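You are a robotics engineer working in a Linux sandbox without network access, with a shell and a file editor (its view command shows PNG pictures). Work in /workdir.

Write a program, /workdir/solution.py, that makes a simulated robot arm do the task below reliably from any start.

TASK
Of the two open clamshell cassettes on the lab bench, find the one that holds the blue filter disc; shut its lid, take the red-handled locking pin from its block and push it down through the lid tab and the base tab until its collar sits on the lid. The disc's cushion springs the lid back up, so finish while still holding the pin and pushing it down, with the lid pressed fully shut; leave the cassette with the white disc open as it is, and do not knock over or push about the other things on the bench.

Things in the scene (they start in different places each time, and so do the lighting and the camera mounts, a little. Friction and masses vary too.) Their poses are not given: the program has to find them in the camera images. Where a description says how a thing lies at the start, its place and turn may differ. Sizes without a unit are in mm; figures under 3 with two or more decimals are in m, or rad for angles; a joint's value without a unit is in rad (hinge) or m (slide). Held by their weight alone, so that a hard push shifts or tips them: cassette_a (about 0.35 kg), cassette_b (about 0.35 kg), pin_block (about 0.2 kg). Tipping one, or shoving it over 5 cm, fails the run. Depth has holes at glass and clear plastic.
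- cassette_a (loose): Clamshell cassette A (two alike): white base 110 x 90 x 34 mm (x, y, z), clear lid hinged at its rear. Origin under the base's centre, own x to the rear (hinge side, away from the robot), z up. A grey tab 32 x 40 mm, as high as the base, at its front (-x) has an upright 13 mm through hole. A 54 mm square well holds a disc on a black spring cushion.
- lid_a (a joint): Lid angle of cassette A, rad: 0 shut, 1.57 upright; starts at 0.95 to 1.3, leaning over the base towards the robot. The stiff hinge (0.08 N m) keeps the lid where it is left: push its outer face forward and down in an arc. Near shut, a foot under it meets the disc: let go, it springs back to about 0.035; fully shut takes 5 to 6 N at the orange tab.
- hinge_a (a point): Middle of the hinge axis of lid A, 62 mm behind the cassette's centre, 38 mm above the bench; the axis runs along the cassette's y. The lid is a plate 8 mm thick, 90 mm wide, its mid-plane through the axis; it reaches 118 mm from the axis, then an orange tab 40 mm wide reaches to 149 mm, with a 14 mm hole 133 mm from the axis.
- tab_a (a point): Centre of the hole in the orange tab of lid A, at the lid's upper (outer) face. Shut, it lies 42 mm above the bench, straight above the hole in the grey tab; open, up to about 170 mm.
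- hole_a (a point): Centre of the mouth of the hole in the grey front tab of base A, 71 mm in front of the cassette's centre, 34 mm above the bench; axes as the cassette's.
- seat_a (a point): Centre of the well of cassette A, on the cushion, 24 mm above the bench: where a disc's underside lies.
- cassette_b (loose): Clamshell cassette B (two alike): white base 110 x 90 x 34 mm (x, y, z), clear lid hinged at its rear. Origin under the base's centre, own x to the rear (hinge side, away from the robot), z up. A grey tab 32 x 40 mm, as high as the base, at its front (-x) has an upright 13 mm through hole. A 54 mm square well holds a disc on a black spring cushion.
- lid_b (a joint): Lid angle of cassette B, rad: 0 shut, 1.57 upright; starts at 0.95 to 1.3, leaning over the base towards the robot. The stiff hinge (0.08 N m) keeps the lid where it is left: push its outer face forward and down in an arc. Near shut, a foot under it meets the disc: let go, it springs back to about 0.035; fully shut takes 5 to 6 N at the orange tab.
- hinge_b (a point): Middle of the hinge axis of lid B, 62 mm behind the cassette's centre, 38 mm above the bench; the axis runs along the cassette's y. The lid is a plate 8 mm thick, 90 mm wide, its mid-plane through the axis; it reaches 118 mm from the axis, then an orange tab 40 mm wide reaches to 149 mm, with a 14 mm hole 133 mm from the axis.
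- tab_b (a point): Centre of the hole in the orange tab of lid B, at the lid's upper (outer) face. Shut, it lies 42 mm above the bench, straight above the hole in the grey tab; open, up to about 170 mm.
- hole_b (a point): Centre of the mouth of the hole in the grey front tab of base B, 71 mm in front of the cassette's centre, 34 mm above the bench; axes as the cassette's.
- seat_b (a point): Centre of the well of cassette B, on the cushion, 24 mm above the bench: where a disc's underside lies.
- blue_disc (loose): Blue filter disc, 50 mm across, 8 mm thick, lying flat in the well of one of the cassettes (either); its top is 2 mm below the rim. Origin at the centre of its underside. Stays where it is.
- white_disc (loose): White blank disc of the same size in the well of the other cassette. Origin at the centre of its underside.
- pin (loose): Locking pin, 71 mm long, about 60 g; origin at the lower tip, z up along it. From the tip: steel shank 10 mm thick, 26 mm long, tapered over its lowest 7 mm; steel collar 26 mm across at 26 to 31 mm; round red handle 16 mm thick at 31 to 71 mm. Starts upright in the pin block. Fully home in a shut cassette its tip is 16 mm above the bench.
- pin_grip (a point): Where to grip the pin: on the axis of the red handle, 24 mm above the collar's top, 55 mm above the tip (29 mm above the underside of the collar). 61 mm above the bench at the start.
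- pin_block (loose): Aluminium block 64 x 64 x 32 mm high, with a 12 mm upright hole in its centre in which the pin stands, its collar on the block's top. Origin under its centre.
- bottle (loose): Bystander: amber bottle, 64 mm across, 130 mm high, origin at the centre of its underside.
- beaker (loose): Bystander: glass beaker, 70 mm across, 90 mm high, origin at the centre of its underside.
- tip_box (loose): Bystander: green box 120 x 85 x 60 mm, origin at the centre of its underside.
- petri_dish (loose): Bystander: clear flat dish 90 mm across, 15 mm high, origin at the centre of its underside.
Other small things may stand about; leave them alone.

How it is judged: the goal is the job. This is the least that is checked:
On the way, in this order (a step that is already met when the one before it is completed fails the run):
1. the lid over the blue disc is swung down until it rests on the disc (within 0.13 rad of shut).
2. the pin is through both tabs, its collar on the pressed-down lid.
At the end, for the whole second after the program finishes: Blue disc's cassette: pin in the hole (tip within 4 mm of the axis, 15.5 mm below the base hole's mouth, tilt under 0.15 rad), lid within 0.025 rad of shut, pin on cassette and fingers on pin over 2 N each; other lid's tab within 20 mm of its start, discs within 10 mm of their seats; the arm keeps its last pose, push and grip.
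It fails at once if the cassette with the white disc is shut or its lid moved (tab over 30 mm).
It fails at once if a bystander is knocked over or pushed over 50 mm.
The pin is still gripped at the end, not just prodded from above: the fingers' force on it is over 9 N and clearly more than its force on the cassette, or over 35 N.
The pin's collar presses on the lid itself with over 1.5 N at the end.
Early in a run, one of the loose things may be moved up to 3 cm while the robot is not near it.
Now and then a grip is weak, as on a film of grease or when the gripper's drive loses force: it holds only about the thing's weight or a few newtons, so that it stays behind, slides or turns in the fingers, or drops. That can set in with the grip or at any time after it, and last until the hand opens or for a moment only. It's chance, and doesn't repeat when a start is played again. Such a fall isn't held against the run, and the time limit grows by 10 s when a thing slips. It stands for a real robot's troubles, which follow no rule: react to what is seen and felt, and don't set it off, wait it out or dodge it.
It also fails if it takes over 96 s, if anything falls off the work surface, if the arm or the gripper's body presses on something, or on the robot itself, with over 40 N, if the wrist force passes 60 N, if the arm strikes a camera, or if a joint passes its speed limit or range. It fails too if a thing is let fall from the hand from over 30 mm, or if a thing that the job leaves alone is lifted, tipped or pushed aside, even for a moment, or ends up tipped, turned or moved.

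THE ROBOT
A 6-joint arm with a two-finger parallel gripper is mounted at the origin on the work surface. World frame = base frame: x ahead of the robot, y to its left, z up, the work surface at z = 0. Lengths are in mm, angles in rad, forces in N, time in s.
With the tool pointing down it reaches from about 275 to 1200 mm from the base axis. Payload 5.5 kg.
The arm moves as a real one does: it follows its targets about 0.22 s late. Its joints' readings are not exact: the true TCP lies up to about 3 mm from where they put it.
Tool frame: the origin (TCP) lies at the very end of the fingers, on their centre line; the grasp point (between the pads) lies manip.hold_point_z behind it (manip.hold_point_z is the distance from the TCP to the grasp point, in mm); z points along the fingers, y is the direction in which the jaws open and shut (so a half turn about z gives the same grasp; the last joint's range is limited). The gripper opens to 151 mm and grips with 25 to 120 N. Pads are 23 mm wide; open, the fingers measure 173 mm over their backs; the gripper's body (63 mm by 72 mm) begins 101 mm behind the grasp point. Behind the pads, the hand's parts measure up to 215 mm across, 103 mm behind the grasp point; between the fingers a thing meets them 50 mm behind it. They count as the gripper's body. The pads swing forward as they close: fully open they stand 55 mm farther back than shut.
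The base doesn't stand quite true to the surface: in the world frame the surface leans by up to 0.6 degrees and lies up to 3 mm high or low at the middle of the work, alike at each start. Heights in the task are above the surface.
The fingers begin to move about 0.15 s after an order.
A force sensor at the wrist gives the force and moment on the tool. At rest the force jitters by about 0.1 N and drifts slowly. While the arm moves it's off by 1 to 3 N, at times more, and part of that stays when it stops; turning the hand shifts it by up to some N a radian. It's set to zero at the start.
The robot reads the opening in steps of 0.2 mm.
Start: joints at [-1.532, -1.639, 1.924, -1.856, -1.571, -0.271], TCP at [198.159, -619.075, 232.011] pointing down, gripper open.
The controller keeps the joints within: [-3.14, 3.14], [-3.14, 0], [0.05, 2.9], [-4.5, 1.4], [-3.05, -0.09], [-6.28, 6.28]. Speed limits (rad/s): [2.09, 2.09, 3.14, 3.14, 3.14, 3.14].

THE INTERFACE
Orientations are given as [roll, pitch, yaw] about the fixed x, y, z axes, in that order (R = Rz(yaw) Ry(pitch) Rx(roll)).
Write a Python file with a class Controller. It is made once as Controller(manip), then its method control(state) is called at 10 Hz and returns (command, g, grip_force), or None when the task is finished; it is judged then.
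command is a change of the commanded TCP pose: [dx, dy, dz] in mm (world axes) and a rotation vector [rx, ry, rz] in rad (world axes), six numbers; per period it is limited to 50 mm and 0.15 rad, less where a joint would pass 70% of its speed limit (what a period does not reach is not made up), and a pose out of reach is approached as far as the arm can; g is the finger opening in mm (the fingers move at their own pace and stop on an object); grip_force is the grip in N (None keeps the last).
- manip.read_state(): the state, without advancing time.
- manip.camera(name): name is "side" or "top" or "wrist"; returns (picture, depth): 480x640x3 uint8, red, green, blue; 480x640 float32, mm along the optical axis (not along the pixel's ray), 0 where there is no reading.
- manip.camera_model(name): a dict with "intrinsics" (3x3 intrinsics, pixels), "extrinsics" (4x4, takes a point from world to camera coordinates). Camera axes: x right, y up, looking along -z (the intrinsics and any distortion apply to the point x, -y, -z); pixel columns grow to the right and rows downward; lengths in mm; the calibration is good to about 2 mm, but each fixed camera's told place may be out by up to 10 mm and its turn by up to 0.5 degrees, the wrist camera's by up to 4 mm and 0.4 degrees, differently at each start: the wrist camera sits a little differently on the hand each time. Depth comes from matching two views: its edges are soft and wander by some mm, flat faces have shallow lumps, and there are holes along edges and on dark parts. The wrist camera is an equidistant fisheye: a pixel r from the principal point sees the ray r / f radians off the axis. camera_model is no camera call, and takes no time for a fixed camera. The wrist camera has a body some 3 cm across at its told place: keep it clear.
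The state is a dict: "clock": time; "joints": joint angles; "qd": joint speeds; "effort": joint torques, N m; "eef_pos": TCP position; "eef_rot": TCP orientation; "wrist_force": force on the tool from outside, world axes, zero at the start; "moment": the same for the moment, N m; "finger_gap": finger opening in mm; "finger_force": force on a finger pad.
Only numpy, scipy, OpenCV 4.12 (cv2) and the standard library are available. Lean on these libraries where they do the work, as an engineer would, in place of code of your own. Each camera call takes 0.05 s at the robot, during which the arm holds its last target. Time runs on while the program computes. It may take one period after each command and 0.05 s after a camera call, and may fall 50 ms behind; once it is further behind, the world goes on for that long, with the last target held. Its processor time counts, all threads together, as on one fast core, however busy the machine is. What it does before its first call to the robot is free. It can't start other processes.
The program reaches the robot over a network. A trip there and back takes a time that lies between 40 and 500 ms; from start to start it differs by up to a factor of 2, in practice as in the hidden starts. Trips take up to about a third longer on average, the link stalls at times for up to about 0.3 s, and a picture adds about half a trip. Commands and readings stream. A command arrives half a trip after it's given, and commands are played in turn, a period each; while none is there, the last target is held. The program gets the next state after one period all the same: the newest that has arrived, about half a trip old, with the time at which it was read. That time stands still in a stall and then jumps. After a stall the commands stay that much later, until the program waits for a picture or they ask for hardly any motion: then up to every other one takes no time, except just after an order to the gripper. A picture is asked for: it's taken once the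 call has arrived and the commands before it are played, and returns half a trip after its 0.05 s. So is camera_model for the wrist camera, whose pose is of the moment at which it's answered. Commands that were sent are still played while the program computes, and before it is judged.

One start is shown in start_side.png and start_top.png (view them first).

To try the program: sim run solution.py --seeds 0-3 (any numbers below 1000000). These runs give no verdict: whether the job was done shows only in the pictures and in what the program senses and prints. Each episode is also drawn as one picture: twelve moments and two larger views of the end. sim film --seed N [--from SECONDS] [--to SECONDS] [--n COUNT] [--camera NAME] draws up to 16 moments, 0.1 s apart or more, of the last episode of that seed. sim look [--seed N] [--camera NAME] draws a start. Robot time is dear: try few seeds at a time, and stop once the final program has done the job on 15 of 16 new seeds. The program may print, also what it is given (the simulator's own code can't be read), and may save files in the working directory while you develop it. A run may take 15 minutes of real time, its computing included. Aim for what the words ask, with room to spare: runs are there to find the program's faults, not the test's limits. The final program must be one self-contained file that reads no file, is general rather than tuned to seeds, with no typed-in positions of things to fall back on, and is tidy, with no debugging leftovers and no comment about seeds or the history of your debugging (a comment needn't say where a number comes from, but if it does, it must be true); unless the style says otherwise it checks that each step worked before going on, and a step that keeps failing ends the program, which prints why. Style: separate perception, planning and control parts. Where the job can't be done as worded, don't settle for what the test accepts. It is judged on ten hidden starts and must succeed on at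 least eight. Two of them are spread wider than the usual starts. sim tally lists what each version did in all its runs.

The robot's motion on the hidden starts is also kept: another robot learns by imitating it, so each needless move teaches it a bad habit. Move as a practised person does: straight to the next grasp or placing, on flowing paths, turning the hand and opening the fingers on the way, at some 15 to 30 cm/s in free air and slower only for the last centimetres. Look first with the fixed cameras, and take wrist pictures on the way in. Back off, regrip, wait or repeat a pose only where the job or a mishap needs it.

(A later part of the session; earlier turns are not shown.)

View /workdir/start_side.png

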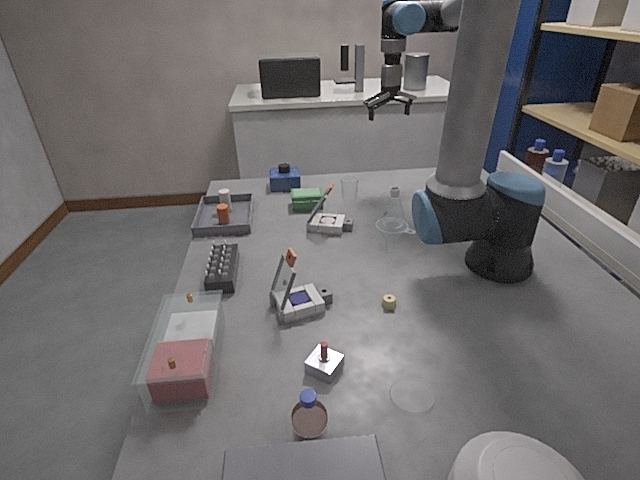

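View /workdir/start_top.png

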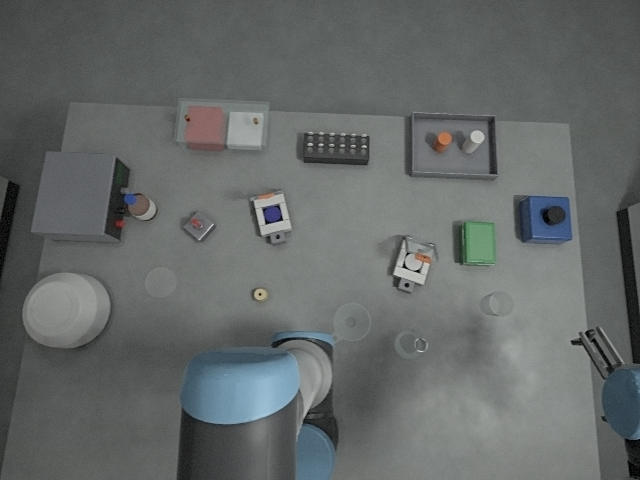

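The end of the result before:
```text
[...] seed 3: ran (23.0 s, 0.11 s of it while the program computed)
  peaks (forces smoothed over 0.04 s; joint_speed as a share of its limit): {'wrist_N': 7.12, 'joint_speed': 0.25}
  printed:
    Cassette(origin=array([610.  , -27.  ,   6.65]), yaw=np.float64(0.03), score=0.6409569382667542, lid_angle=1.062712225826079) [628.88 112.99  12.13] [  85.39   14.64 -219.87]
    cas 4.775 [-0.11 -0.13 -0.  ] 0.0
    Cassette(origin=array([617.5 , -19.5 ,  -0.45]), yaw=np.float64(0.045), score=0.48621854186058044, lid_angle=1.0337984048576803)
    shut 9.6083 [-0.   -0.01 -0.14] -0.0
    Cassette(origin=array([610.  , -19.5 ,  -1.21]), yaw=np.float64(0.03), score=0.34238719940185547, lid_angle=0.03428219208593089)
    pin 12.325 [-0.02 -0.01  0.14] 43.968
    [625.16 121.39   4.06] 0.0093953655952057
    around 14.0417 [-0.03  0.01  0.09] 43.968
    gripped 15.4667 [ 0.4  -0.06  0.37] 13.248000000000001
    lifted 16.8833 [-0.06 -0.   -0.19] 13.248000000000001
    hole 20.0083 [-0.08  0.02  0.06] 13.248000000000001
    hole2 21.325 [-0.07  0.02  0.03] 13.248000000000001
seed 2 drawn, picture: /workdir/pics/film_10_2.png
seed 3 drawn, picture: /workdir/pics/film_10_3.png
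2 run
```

```bash
cd /workdir; cat > /tmp/a.py <<'E'
import sys;sys.path[:0]=['/tmp','/workdir']
from t import *
for n,f in enumerate(sorted(glob.glob('data/ex_*'))):
    log,views,mp,mr,K=pickle.load(open(f,'rb'));print(f)
    o=[]
    for tag,im,dep,rot,org,st in views:
        h=cv2.applyColorMap(np.clip(dep/2,0,255).astype('u1'),cv2.COLORMAP_TURBO);h[dep==0]=0
        o.append(np.vstack([im[60:360,150:450,::-1],h[60:360,150:450]]))
    cv2.imwrite('/tmp/%s.png'%'ab'[n],cv2.resize(np.vstack([np.hstack(o[:4]),np.hstack(o[4:])]),None,fx=1.5,fy=1.5,interpolation=cv2.INTER_CUBIC))
    for tag,st,p in log:
        if (tag in('after cas','lid','grip','after gripped') or n==0 and tag=='hold' and st['clock']<10): print(tag,'%.2f'%st['clock'],p,st['eef_pos']-p,st['wrist_force'],'%.1f %.1f'%(st['finger_gap'],st['finger_force']))
E
python3 /tmp/a.py
```

View /tmp/a.png

View /workdir/pics/film_10_2.png

```text
data/ex_-27.pkl
hold 4.04 [612.1  -96.97 256.65] [-28.01 -36.86  -1.52] [ 0.85 -0.07 -0.1 ] -0.0 0.0
hold 4.16 [612.1  -96.97 256.65] [-15.26 -20.26  -0.8 ] [ 1.16  0.72 -0.38] -0.0 0.0
hold 4.26 [612.1  -96.97 256.65] [ -7.88 -10.52  -0.35] [ 0.75  0.36 -0.24] -0.0 0.0
hold 4.35 [612.1  -96.97 256.65] [-3.88 -5.18 -0.2 ] [ 0.09 -0.01 -0.41] -0.0 0.0
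after cas 4.88 [613.94 -95.16 255.39] [-1.88 -1.87  1.27] [-0.3   0.12 -0.18] 0.0 0.0
after cas 4.97 [619.43 -89.75 251.61] [-7.35 -7.24  5.04] [-0.37  0.02 -0.16] -0.0 0.0
after cas 5.08 [628.52 -80.75 245.2 ] [-16.43 -16.23  11.46] [-0.3  -0.16 -0.26] 0.0 0.0
after cas 5.17 [641.07 -68.22 235.86] [-28.65 -28.45  20.61] [-0.53 -0.43 -0.2 ] -0.0 0.0
after cas 5.28 [656.64 -52.36 223.11] [-42.55 -42.74  32.3 ] [-0.58 -0.54 -0.16] 0.0 0.0
after cas 5.37 [671.64 -36.48 208.5 ] [-53.87 -55.15  44.48] [-0.21 -0.58  0.5 ] 0.0 0.0
after cas 5.47 [681.98 -24.57 194.66] [-56.56 -59.71  52.99] [-0.92 -0.38 -0.16] 0.0 0.0
after cas 5.57 [686.46 -17.67 181.93] [-51.58 -57.45  58.87] [-0.03 -0.71  0.61] 0.0 0.0
after cas 5.67 [683.97 -16.51 169.97] [-35.07 -44.74  59.64] [-0.4  -0.33  0.84] 0.0 0.0
after cas 5.78 [675.96 -16.87 154.86] [-13.7  -30.47  62.22] [ 0.62 -0.32  0.09] 0.0 0.0
after cas 5.88 [664.57 -17.38 145.86] [  8.72 -17.5   57.94] [-0.1   1.54 -0.28] -0.0 0.0
after cas 5.97 [650.63 -18.01 141.73] [28.98 -8.4  50.07] [0.71 1.23 0.01] -0.0 0.0
after cas 6.08 [637.58 -18.6  135.94] [43.68 -2.25 41.7 ] [0.87 0.08 0.1 ] -0.0 0.0
after cas 6.17 [625.69 -19.13 128.47] [51.54  0.41 36.12] [ 0.29 -0.59 -0.52] 0.0 0.0
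after cas 6.28 [615.   -19.61 119.75] [53.83  1.57 34.38] [ 0.23  0.58 -1.04] -0.0 0.0
after cas 6.38 [605.63 -20.03 109.95] [52.14  1.92 36.65] [-0.09  0.41 -0.98] 0.0 0.0
after cas 6.47 [597.64 -20.39  99.29] [48.15  1.89 40.67] [-0.23 -0.43  0.06] 0.0 0.0
after cas 6.57 [591.08 -20.69  87.97] [43.87  1.74 45.5 ] [0.6  0.22 1.39] 0.0 0.5
after cas 6.67 [585.96 -20.92  76.17] [37.88  1.48 49.34] [0.09 0.63 0.53] 0.0 0.3
after cas 6.76 [582.59 -21.07  65.34] [31.92  1.22 51.9 ] [0.28 0.58 0.75] 0.0 0.2
after cas 6.88 [580.98 -21.14  57.96] [23.33  0.88 47.94] [-0.61 -0.16  0.13] -0.0 0.2
after cas 6.97 [580.23 -21.18  53.07] [16.83  0.59 42.37] [-0.13  0.23  0.39] -0.0 0.2
after cas 7.08 [579.78 -21.2   49.57] [11.28  0.37 34.82] [-0.29 -0.5   0.4 ] 0.0 0.1
after cas 7.17 [579.39 -21.22  46.17] [ 7.44  0.24 28.46] [-0.52 -0.39 -0.78] -0.0 0.1
after cas 7.28 [579.14 -21.23  43.79] [ 4.35  0.16 21.23] [-0.32 -0.06 -0.71] -0.0 0.1
lid 7.32 [579.14 -21.23  43.79] [ 3.53  0.11 18.25] [-0.54 -0.2  -0.47] -0.0 0.0
lid 7.46 [579.14 -21.23  43.79] [ 1.58  0.07 10.27] [-0.36 -0.   -0.29] -0.0 0.0
lid 7.57 [579.14 -21.23  43.79] [0.8  0.04 5.82] [-0.01 -0.19 -0.48] 0.0 0.0
lid 7.67 [579.14 -21.23  43.79] [0.3  0.04 2.65] [-0.2  -0.2  -0.05] 0.0 0.1
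lid 7.78 [579.14 -21.23  43.79] [0.19 0.02 1.22] [-0.24 -0.11  0.84] 0.0 0.6
lid 7.88 [579.14 -21.23  43.79] [0.15 0.   0.6 ] [-0.31  0.25  1.76] 0.0 0.9
lid 7.97 [579.14 -21.23  43.79] [ 0.13 -0.    0.32] [-0.43  0.55  1.81] 0.0 1.0
lid 8.07 [579.14 -21.23  43.79] [ 0.12 -0.    0.21] [-0.49  0.43  2.1 ] 0.0 1.1
lid 8.17 [579.14 -21.23  46.66] [ 0.13  0.   -2.7 ] [-0.54  0.49  2.01] 0.0 1.1
lid 8.28 [579.14 -21.23  55.22] [  0.13  -0.01 -11.28] [-0.66  0.49  2.06] 0.0 1.1
lid 8.37 [579.14 -21.23  69.51] [  0.12   0.   -25.58] [-0.58  0.37  2.05] 0.0 1.1
lid 8.47 [579.14 -21.23  88.07] [  0.02   0.02 -43.83] [ 0.12 -0.04  0.12] 0.0 0.2
lid 8.57 [579.14 -21.23 102.36] [ -0.14   0.03 -56.29] [ 0.08  0.04 -1.02] 0.0 0.0
lid 8.67 [579.14 -21.23 110.92] [ -0.2    0.05 -59.36] [-0.36  0.02 -0.77] -0.0 0.0
lid 8.76 [579.14 -21.23 113.79] [ -0.13   0.02 -53.15] [-0.28  0.09 -1.29] 0.0 0.0
hold 8.87 [579.14 -21.23 113.79] [  0.18  -0.07 -38.27] [-0.83 -0.39 -0.62] -0.0 0.0
hold 8.97 [579.14 -21.23 113.79] [  0.42  -0.15 -23.15] [ 1.11 -0.56  0.14] 0.0 0.0
hold 9.07 [579.14 -21.23 113.79] [  0.48  -0.17 -13.04] [0.25 0.4  0.51] 0.0 0.0
hold 9.17 [579.14 -21.23 113.79] [ 0.39 -0.13 -6.05] [0.09 0.04 0.78] 0.0 0.0
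grip 14.14 [625.16 121.39  42.06] [-0.01 -0.01  0.04] [-0.25 -0.01 -0.12] 44.0 0.0
grip 14.24 [625.16 121.39  42.06] [-0.01  0.01  0.01] [-0.2   0.01 -0.21] 44.0 0.0
grip 14.34 [625.16 121.39  42.06] [-0.    0.    0.02] [-0.2   0.11 -0.14] 44.0 0.0
grip 14.44 [625.16 121.39  42.06] [-0.   -0.    0.01] [-0.16  0.07 -0.2 ] 42.4 0.0
grip 14.54 [625.16 121.39  42.06] [-0.01 -0.01 -0.  ] [-0.25  0.01 -0.28] 27.1 0.0
grip 14.63 [625.16 121.39  42.06] [ 0.13 -0.06  0.13] [-3.24 -1.01 15.56] 13.4 50.0
grip 14.74 [625.16 121.39  42.06] [ 0.41 -0.07  0.37] [-0.32 -0.39  3.68] 13.2 49.9
grip 14.83 [625.16 121.39  42.06] [ 0.41 -0.07  0.36] [-0.42 -0.37  3.69] 13.2 49.9
grip 14.93 [625.16 121.39  42.06] [ 0.4  -0.07  0.36] [-0.27 -0.4   3.76] 13.2 49.9
grip 15.04 [625.16 121.39  42.06] [ 0.41 -0.08  0.37] [-0.32 -0.45  3.8 ] 13.2 49.9
after gripped 15.57 [625.16 121.39  44.85] [ 0.4  -0.07 -2.44] [-0.3  -0.4   3.76] 13.2 49.9
after gripped 15.66 [625.16 121.39  53.17] [  0.4   -0.07 -10.75] [-0.27 -0.51  3.77] 13.2 49.9
after gripped 15.76 [625.16 121.39  67.06] [  0.39  -0.06 -24.65] [-0.21 -0.45  3.7 ] 13.2 49.9
after gripped 15.86 [625.16 121.39  80.94] [  0.02  -0.02 -38.34] [-0.54 -0.15 -1.58] 13.2 49.6
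after gripped 15.95 [625.16 121.39  89.26] [ -0.22  -0.02 -44.77] [ 0.07 -0.36 -1.59] 13.2 49.6
after gripped 16.06 [625.16 121.39  92.06] [ -0.26  -0.02 -41.19] [-0.85 -0.36 -2.41] 13.2 49.7
data/ex_180.pkl
after cas 5.81 [590.28 112.78 257.84] [-2.42 -1.07  1.38] [-0.1   0.01  0.08] 0.0 0.0
after cas 5.88 [597.44 115.83 253.75] [-9.58 -4.1   5.46] [-0.   -0.11  0.05] 0.0 0.0
after cas 5.99 [609.29 120.92 246.8 ] [-21.42  -9.15  12.41] [-0.11 -0.01  0.15] 0.0 0.0
after cas 6.10 [625.65 128.03 236.67] [-37.71 -16.25  22.5 ] [-0.29 -0.03  0.13] 0.0 0.0
after cas 6.19 [645.89 137.09 222.83] [-57.21 -24.99  35.98] [-0.59 -0.13  0.28] 0.0 0.0
after cas 6.31 [664.49 145.9  207.59] [-72.42 -32.39  49.38] [-0.6  -0.    0.09] 0.0 0.0
after cas 6.41 [676.73 152.47 193.51] [-78.6  -36.45  60.08] [-1.12 -0.51  0.26] 0.0 0.0
after cas 6.51 [681.3  156.32 181.02] [-72.98 -36.02  66.74] [-0.74 -0.52  0.8 ] 0.0 0.0
after cas 6.60 [677.62 157.85 168.17] [-56.18 -32.01  71.59] [-0.92 -1.31  0.26] 0.0 0.0
after cas 6.71 [668.41 160.35 153.65] [-28.59 -26.42  73.47] [ 1.29  0.46 -0.55] 0.0 0.0
after cas 6.80 [656.26 163.65 147.44] [ -1.47 -22.66  67.33] [ 2.13  0.98 -0.02] 0.0 0.0
after cas 6.91 [642.41 167.41 144.33] [ 25.87 -19.23  55.58] [0.69 0.54 0.84] -0.0 0.0
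after cas 7.01 [629.05 171.03 140.15] [ 45.44 -18.17  46.39] [1.71 0.29 0.15] -0.0 0.0
after cas 7.11 [616.52 174.43 134.31] [ 57.62 -18.19  38.69] [1.73 0.31 0.37] 0.0 0.0
after cas 7.18 [604.97 177.57 127.  ] [ 65.14 -19.03  36.75] [ 1.09 -0.11 -0.49] 0.0 0.0
after cas 7.31 [594.54 180.4  118.39] [ 63.91 -17.8   34.42] [ 0.47 -0.12 -0.18] -0.0 0.0
after cas 7.40 [585.35 182.89 108.67] [ 62.38 -17.07  38.87] [ 0.    0.06 -0.28] 0.0 0.0
after cas 7.51 [577.47 185.03  98.04] [ 56.82 -15.38  43.89] [ 0.77 -0.04 -0.28] 0.0 0.0
after cas 7.61 [570.97 186.79  86.69] [ 51.17 -13.78  49.49] [ 0.53 -0.59  2.04] 0.0 0.3
after cas 7.69 [565.87 188.18  74.81] [ 46.52 -12.49  55.65] [-0.01 -0.41  0.6 ] 0.0 0.3
after cas 7.81 [562.45 189.1   63.67] [ 37.36 -10.01  57.39] [-0.84 -0.76  1.09] 0.0 0.2
after cas 7.90 [560.83 189.55  56.04] [30.17 -8.06 56.58] [-1.03 -1.1   0.69] 0.0 0.2
after cas 7.99 [560.06 189.75  51.  ] [23.19 -6.17 52.37] [-0.65  0.31  0.72] 0.0 0.2
after cas 8.10 [559.6  189.88  47.44] [15.89 -4.2  44.16] [ 0.71 -0.31  1.4 ] 0.0 0.1
after cas 8.21 [559.21 189.99  44.01] [10.17 -2.65 35.4 ] [-0.45 -0.08 -0.13] 0.0 0.1
after cas 8.30 [558.94 190.06  41.59] [ 6.6  -1.73 28.27] [-0.22  0.45 -0.18] 0.0 0.1
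lid 8.41 [558.94 190.06  41.59] [ 3.77 -0.99 19.24] [ 0.3   0.04 -0.36] 0.0 0.0
lid 8.51 [558.94 190.06  41.59] [ 2.12 -0.58 12.96] [-0.05 -0.1  -0.32] 0.0 0.0
lid 8.61 [558.94 190.06  41.59] [ 1.2  -0.33  8.21] [ 0.16 -0.11 -0.56] 0.0 0.0
lid 8.69 [558.94 190.06  41.59] [ 0.7  -0.21  5.05] [ 0.15 -0.12 -0.3 ] 0.0 0.1
lid 8.81 [558.94 190.06  41.59] [ 0.44 -0.11  2.22] [ 0.72 -0.74  2.36] 0.0 1.2
lid 8.91 [558.94 190.06  41.59] [ 0.41 -0.09  1.16] [ 0.2  -0.53  3.54] 0.0 1.8
lid 9.00 [558.94 190.06  41.59] [ 0.38 -0.08  0.71] [-0.02 -0.62  3.99] 0.0 2.0
lid 9.10 [558.94 190.06  41.59] [ 0.39 -0.07  0.5 ] [-0.17 -0.67  4.31] 0.0 2.2
lid 9.20 [558.94 190.06  44.46] [ 0.37 -0.06 -2.47] [-0.23 -0.68  4.39] 0.0 2.2
lid 9.31 [558.94 190.06  53.02] [  0.37  -0.06 -11.07] [-0.19 -0.74  4.49] 0.0 2.2
lid 9.41 [558.94 190.06  67.3 ] [  0.37  -0.07 -25.37] [-0.36 -0.75  4.51] 0.0 2.2
lid 9.50 [558.94 190.06  85.87] [  0.38  -0.06 -43.92] [ 0.06 -0.74  4.  ] 0.0 2.1
lid 9.61 [558.94 190.06 100.15] [  0.31  -0.07 -57.47] [ 1.22 -0.67  1.32] 0.0 0.9
lid 9.70 [558.94 190.06 108.72] [  0.01  -0.03 -63.36] [ 0.38 -0.3  -0.77] 0.0 0.0
lid 9.81 [558.94 190.06 111.59] [ -0.18  -0.03 -58.58] [ 0.16 -0.38 -1.58] 0.0 0.0
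grip 16.68 [ 456.91 -314.52   39.48] [-0.01  0.    0.04] [-0.01  0.06 -0.13] 44.0 0.0
grip 16.78 [ 456.91 -314.52   39.48] [-0.   -0.01  0.02] [ 0.05 -0.01 -0.06] 44.0 0.0
grip 16.79 [ 456.91 -314.52   39.48] [-0.01 -0.01  0.02] [ 0.15  0.04 -0.01] 44.0 0.0
grip 16.96 [ 456.91 -314.52   39.48] [-0.01 -0.01  0.01] [0.01 0.12 0.  ] 44.0 0.0
grip 17.08 [ 456.91 -314.52   39.48] [-0.   -0.02  0.01] [ 0.05  0.14 -0.05] 39.0 0.0
grip 17.18 [ 456.91 -314.52   39.48] [ 0.   -0.02  0.01] [-0.02  0.04 -0.12] 23.0 0.0
grip 17.28 [ 456.91 -314.52   39.48] [ 0.29 -0.37  0.39] [-0.07  0.22  4.02] 13.4 49.7
grip 17.38 [ 456.91 -314.52   39.48] [ 0.28 -0.36  0.38] [0.03 0.16 4.79] 13.4 49.8
grip 17.48 [ 456.91 -314.52   39.48] [ 0.27 -0.34  0.36] [0.2  0.16 4.35] 13.4 49.9
grip 17.57 [ 456.91 -314.52   39.48] [ 0.04 -0.06  0.08] [ 0.06  0.03 -0.02] 15.7 3.4
after gripped 18.19 [ 456.91 -314.52   42.28] [ 0.01 -0.05 -2.76] [ 0.13 -0.16  0.14] 15.9 1.8
after gripped 18.30 [ 456.91 -314.52   50.59] [  0.02  -0.03 -11.08] [ 0.   -0.07  0.19] 15.9 1.8
after gripped 18.39 [ 456.91 -314.52   64.48] [  0.01  -0.05 -24.97] [-0.02  0.    0.12] 15.9 1.8
after gripped 18.50 [ 456.91 -314.52   78.37] [  0.01  -0.03 -38.82] [ 0.06  0.14 -0.29] 15.9 1.7
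after gripped 18.60 [ 456.91 -314.52   86.68] [ -0.08   0.07 -46.45] [ 0.01 -0.03 -0.89] 15.9 1.7
after gripped 18.69 [ 456.91 -314.52   89.48] [ -0.11   0.12 -46.47] [ 0.37 -0.26 -0.4 ] 15.9 1.6
```

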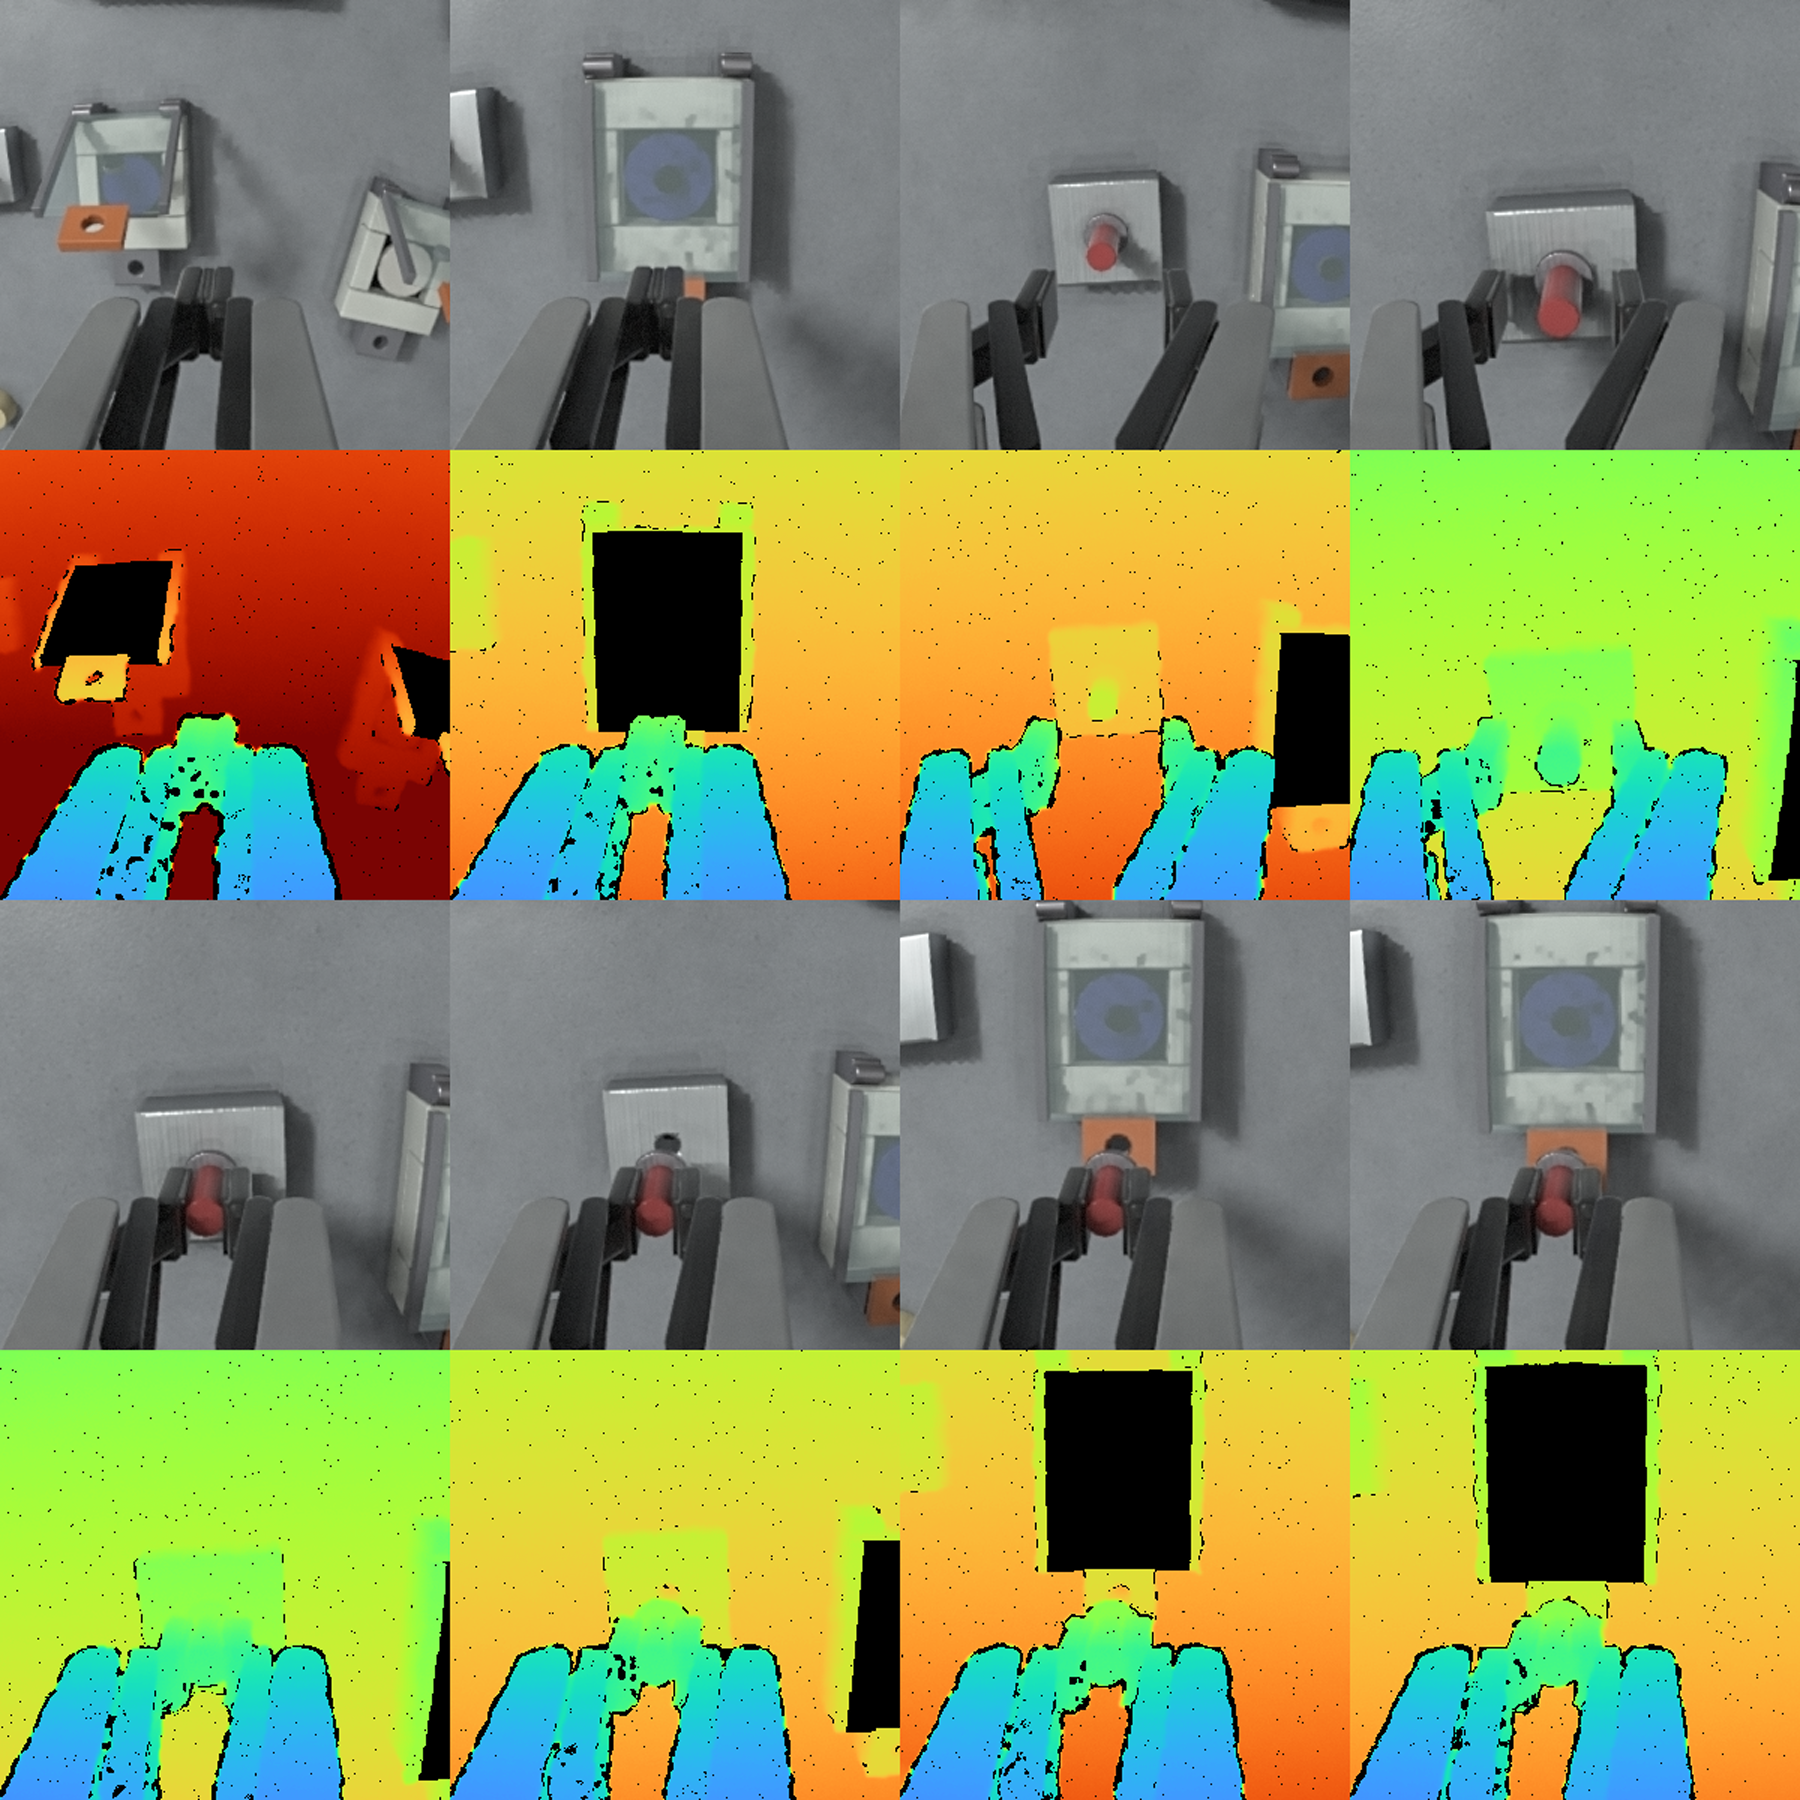

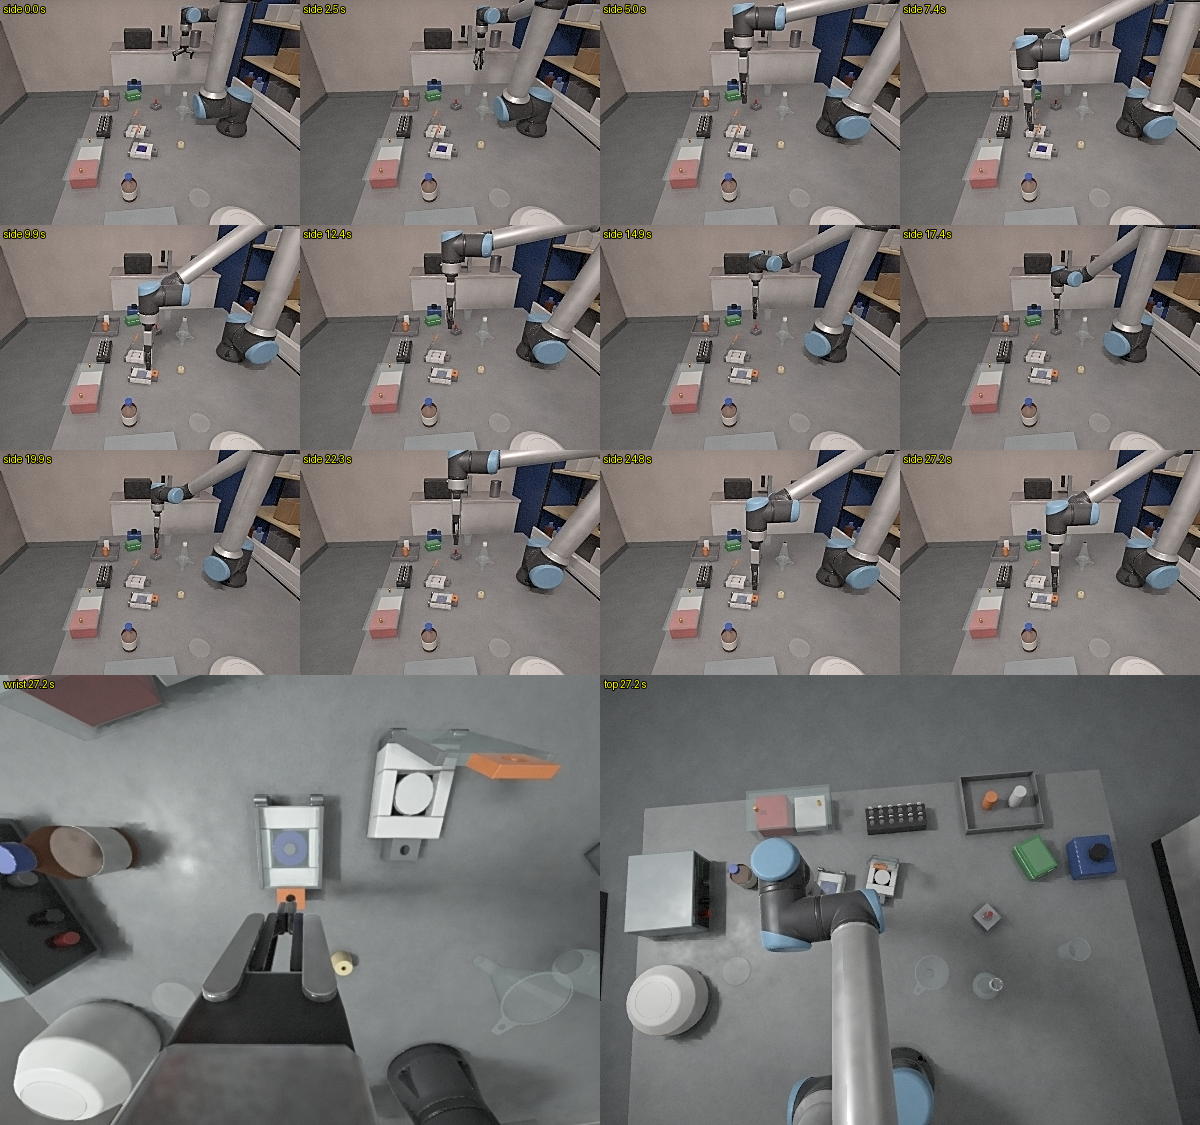

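```bash
cd /workdir; cat > /tmp/a.py <<'E'
import sys;sys.path[:0]=['/tmp','/workdir']
from t import *
rows=[]
for n,f in enumerate(sorted(glob.glob('data/ex_*'))):
    log,views,mp,mr,K=pickle.load(open(f,'rb'));L=Lens(K,True)
    o=[];o2=[]
    for tag,im,dep,rot,org,st in views:
        if tag not in('pin','gripped','lifted','hole','hole2'):continue
        c=im[190:300,255:315].astype('f4');r=(c[...,0]-(c[...,1]+c[...,2])/2)
        o.append(c[...,::-1].astype('u1'));o2.append(cv2.applyColorMap(np.clip(r*2.5,0,255).astype('u1'),cv2.COLORMAP_TURBO))
        if n==0 and tag=='hole':
            v=View(im,dep,L,rot,org);R=Ro.from_euler('xyz',st['eef_rot']).as_matrix();Q=(v.points-st['eef_pos'])@R
            for r_ in range(222,290,2):print(r_,Q[r_,286],im[r_,286])
    rows.append(np.hstack(o))
    if n==0: rows.append(np.hstack(o2))
cv2.imwrite('/tmp/a.png',cv2.resize(np.vstack(rows),None,fx=5.5,fy=5.5,interpolation=cv2.INTER_CUBIC))
E
python3 /tmp/a.py
```

View /tmp/a.png

```text
222 [-0.7  -7.5  74.97] [143  99  77]
224 [-2.64 -7.59 75.69] [121  84  66]
226 [ 3.35 -5.71 50.24] [111  86  76]
228 [13.48 -2.89 12.38] [107  95  93]
230 [13.42 -2.6   8.23] [131 125 127]
232 [12.54 -2.52  6.74] [123 118 121]
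234 [10.65 -2.67  8.39] [123 114 117]
236 [10.07 -2.53  6.02] [124 102 104]
238 [ 9.49 -2.38  3.74] [109  69  70]
240 [ 9.73 -2.06 -0.86] [126  74  75]
242 [ 9.75 -1.8  -4.67] [133  76  77]
244 [ 9.53 -1.6  -7.71] [132  74  74]
246 [  9.3   -1.41 -10.64] [128  69  69]
248 [  9.45  -1.14 -14.51] [128  68  69]
250 [  9.35  -0.93 -17.59] [126  66  67]
252 [  9.34  -0.71 -20.82] [129  69  70]
254 [  9.21  -0.52 -23.66] [123  64  65]
256 [  9.43  -0.27 -27.31] [121  62  62]
258 [  9.45  -0.06 -30.37] [125  61  62]
260 [  9.     0.05 -32.18] [134  65  65]
262 [  8.07   0.06 -32.78] [135  66  66]
264 [  6.48  -0.04 -31.81] [130  63  62]
266 [  6.37   0.13 -34.36] [130  64  63]
268 [  3.74  -0.17 -31.01] [127  62  61]
270 [  3.2   -0.08 -32.55] [124  62  61]
272 [  1.97  -0.12 -32.5 ] [110  53  52]
274 [  0.45  -0.2  -31.82] [93 42 42]
276 [ -0.38  -0.17 -32.68] [86 41 40]
278 [ -1.51  -0.19 -32.88] [75 35 34]
280 [ -2.73  -0.22 -32.89] [69 33 33]
282 [ -5.32  -0.48 -30.06] [53 27 27]
284 [  85.39   14.64 -219.87] [79 67 69]
286 [-81.94 -12.62 120.78] [133 133 135]
288 [-85.81 -12.94 123.95] [124 128 130]
```

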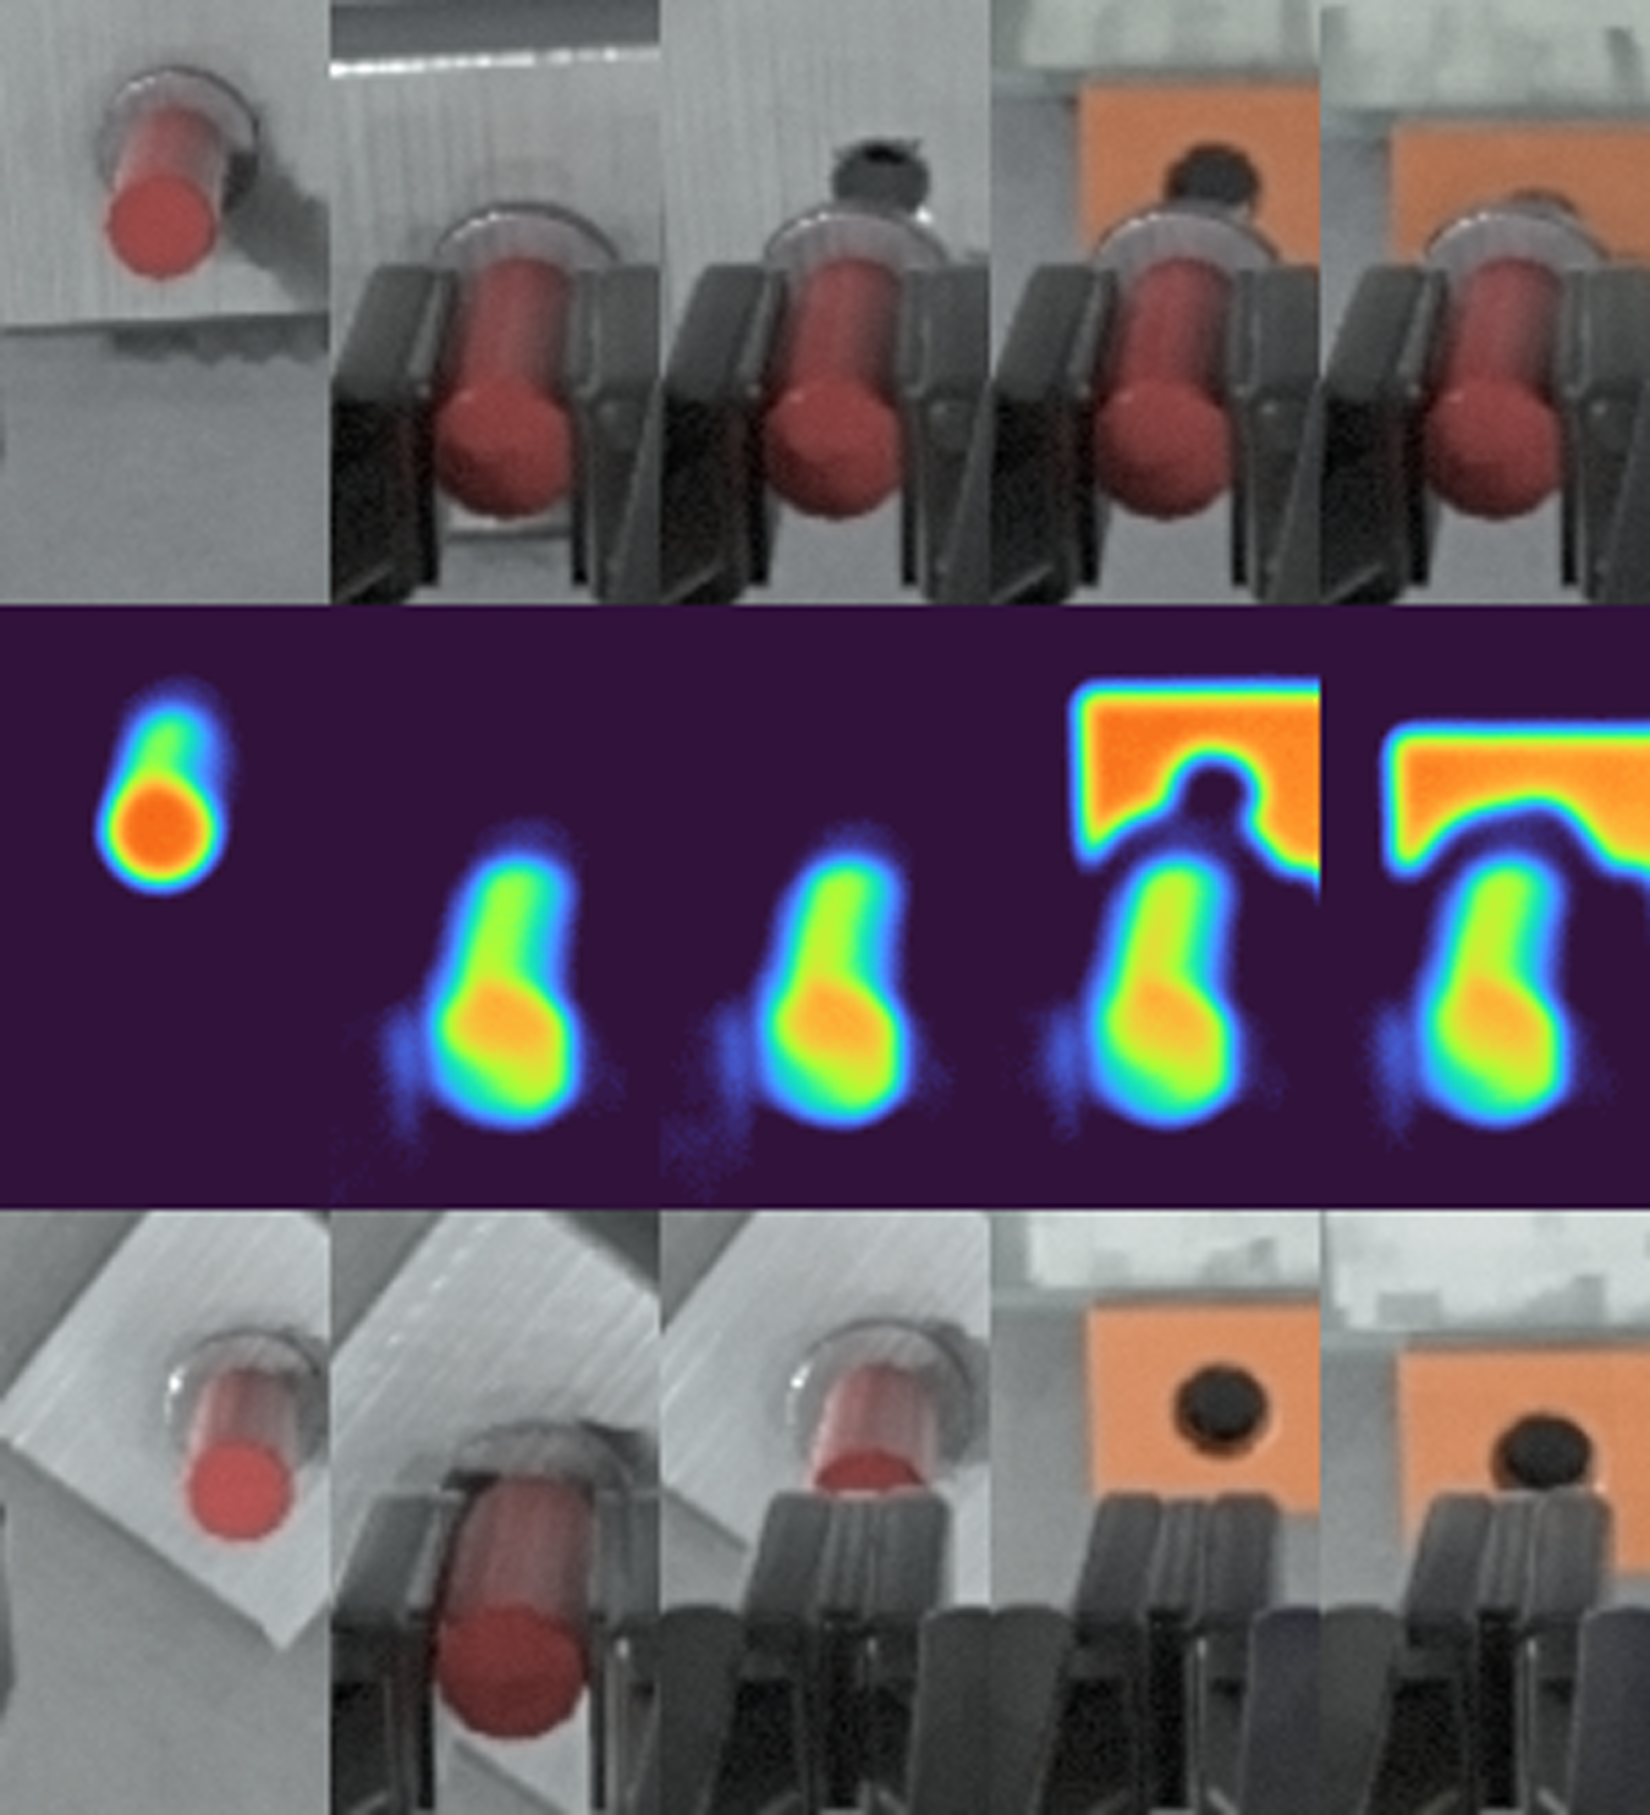

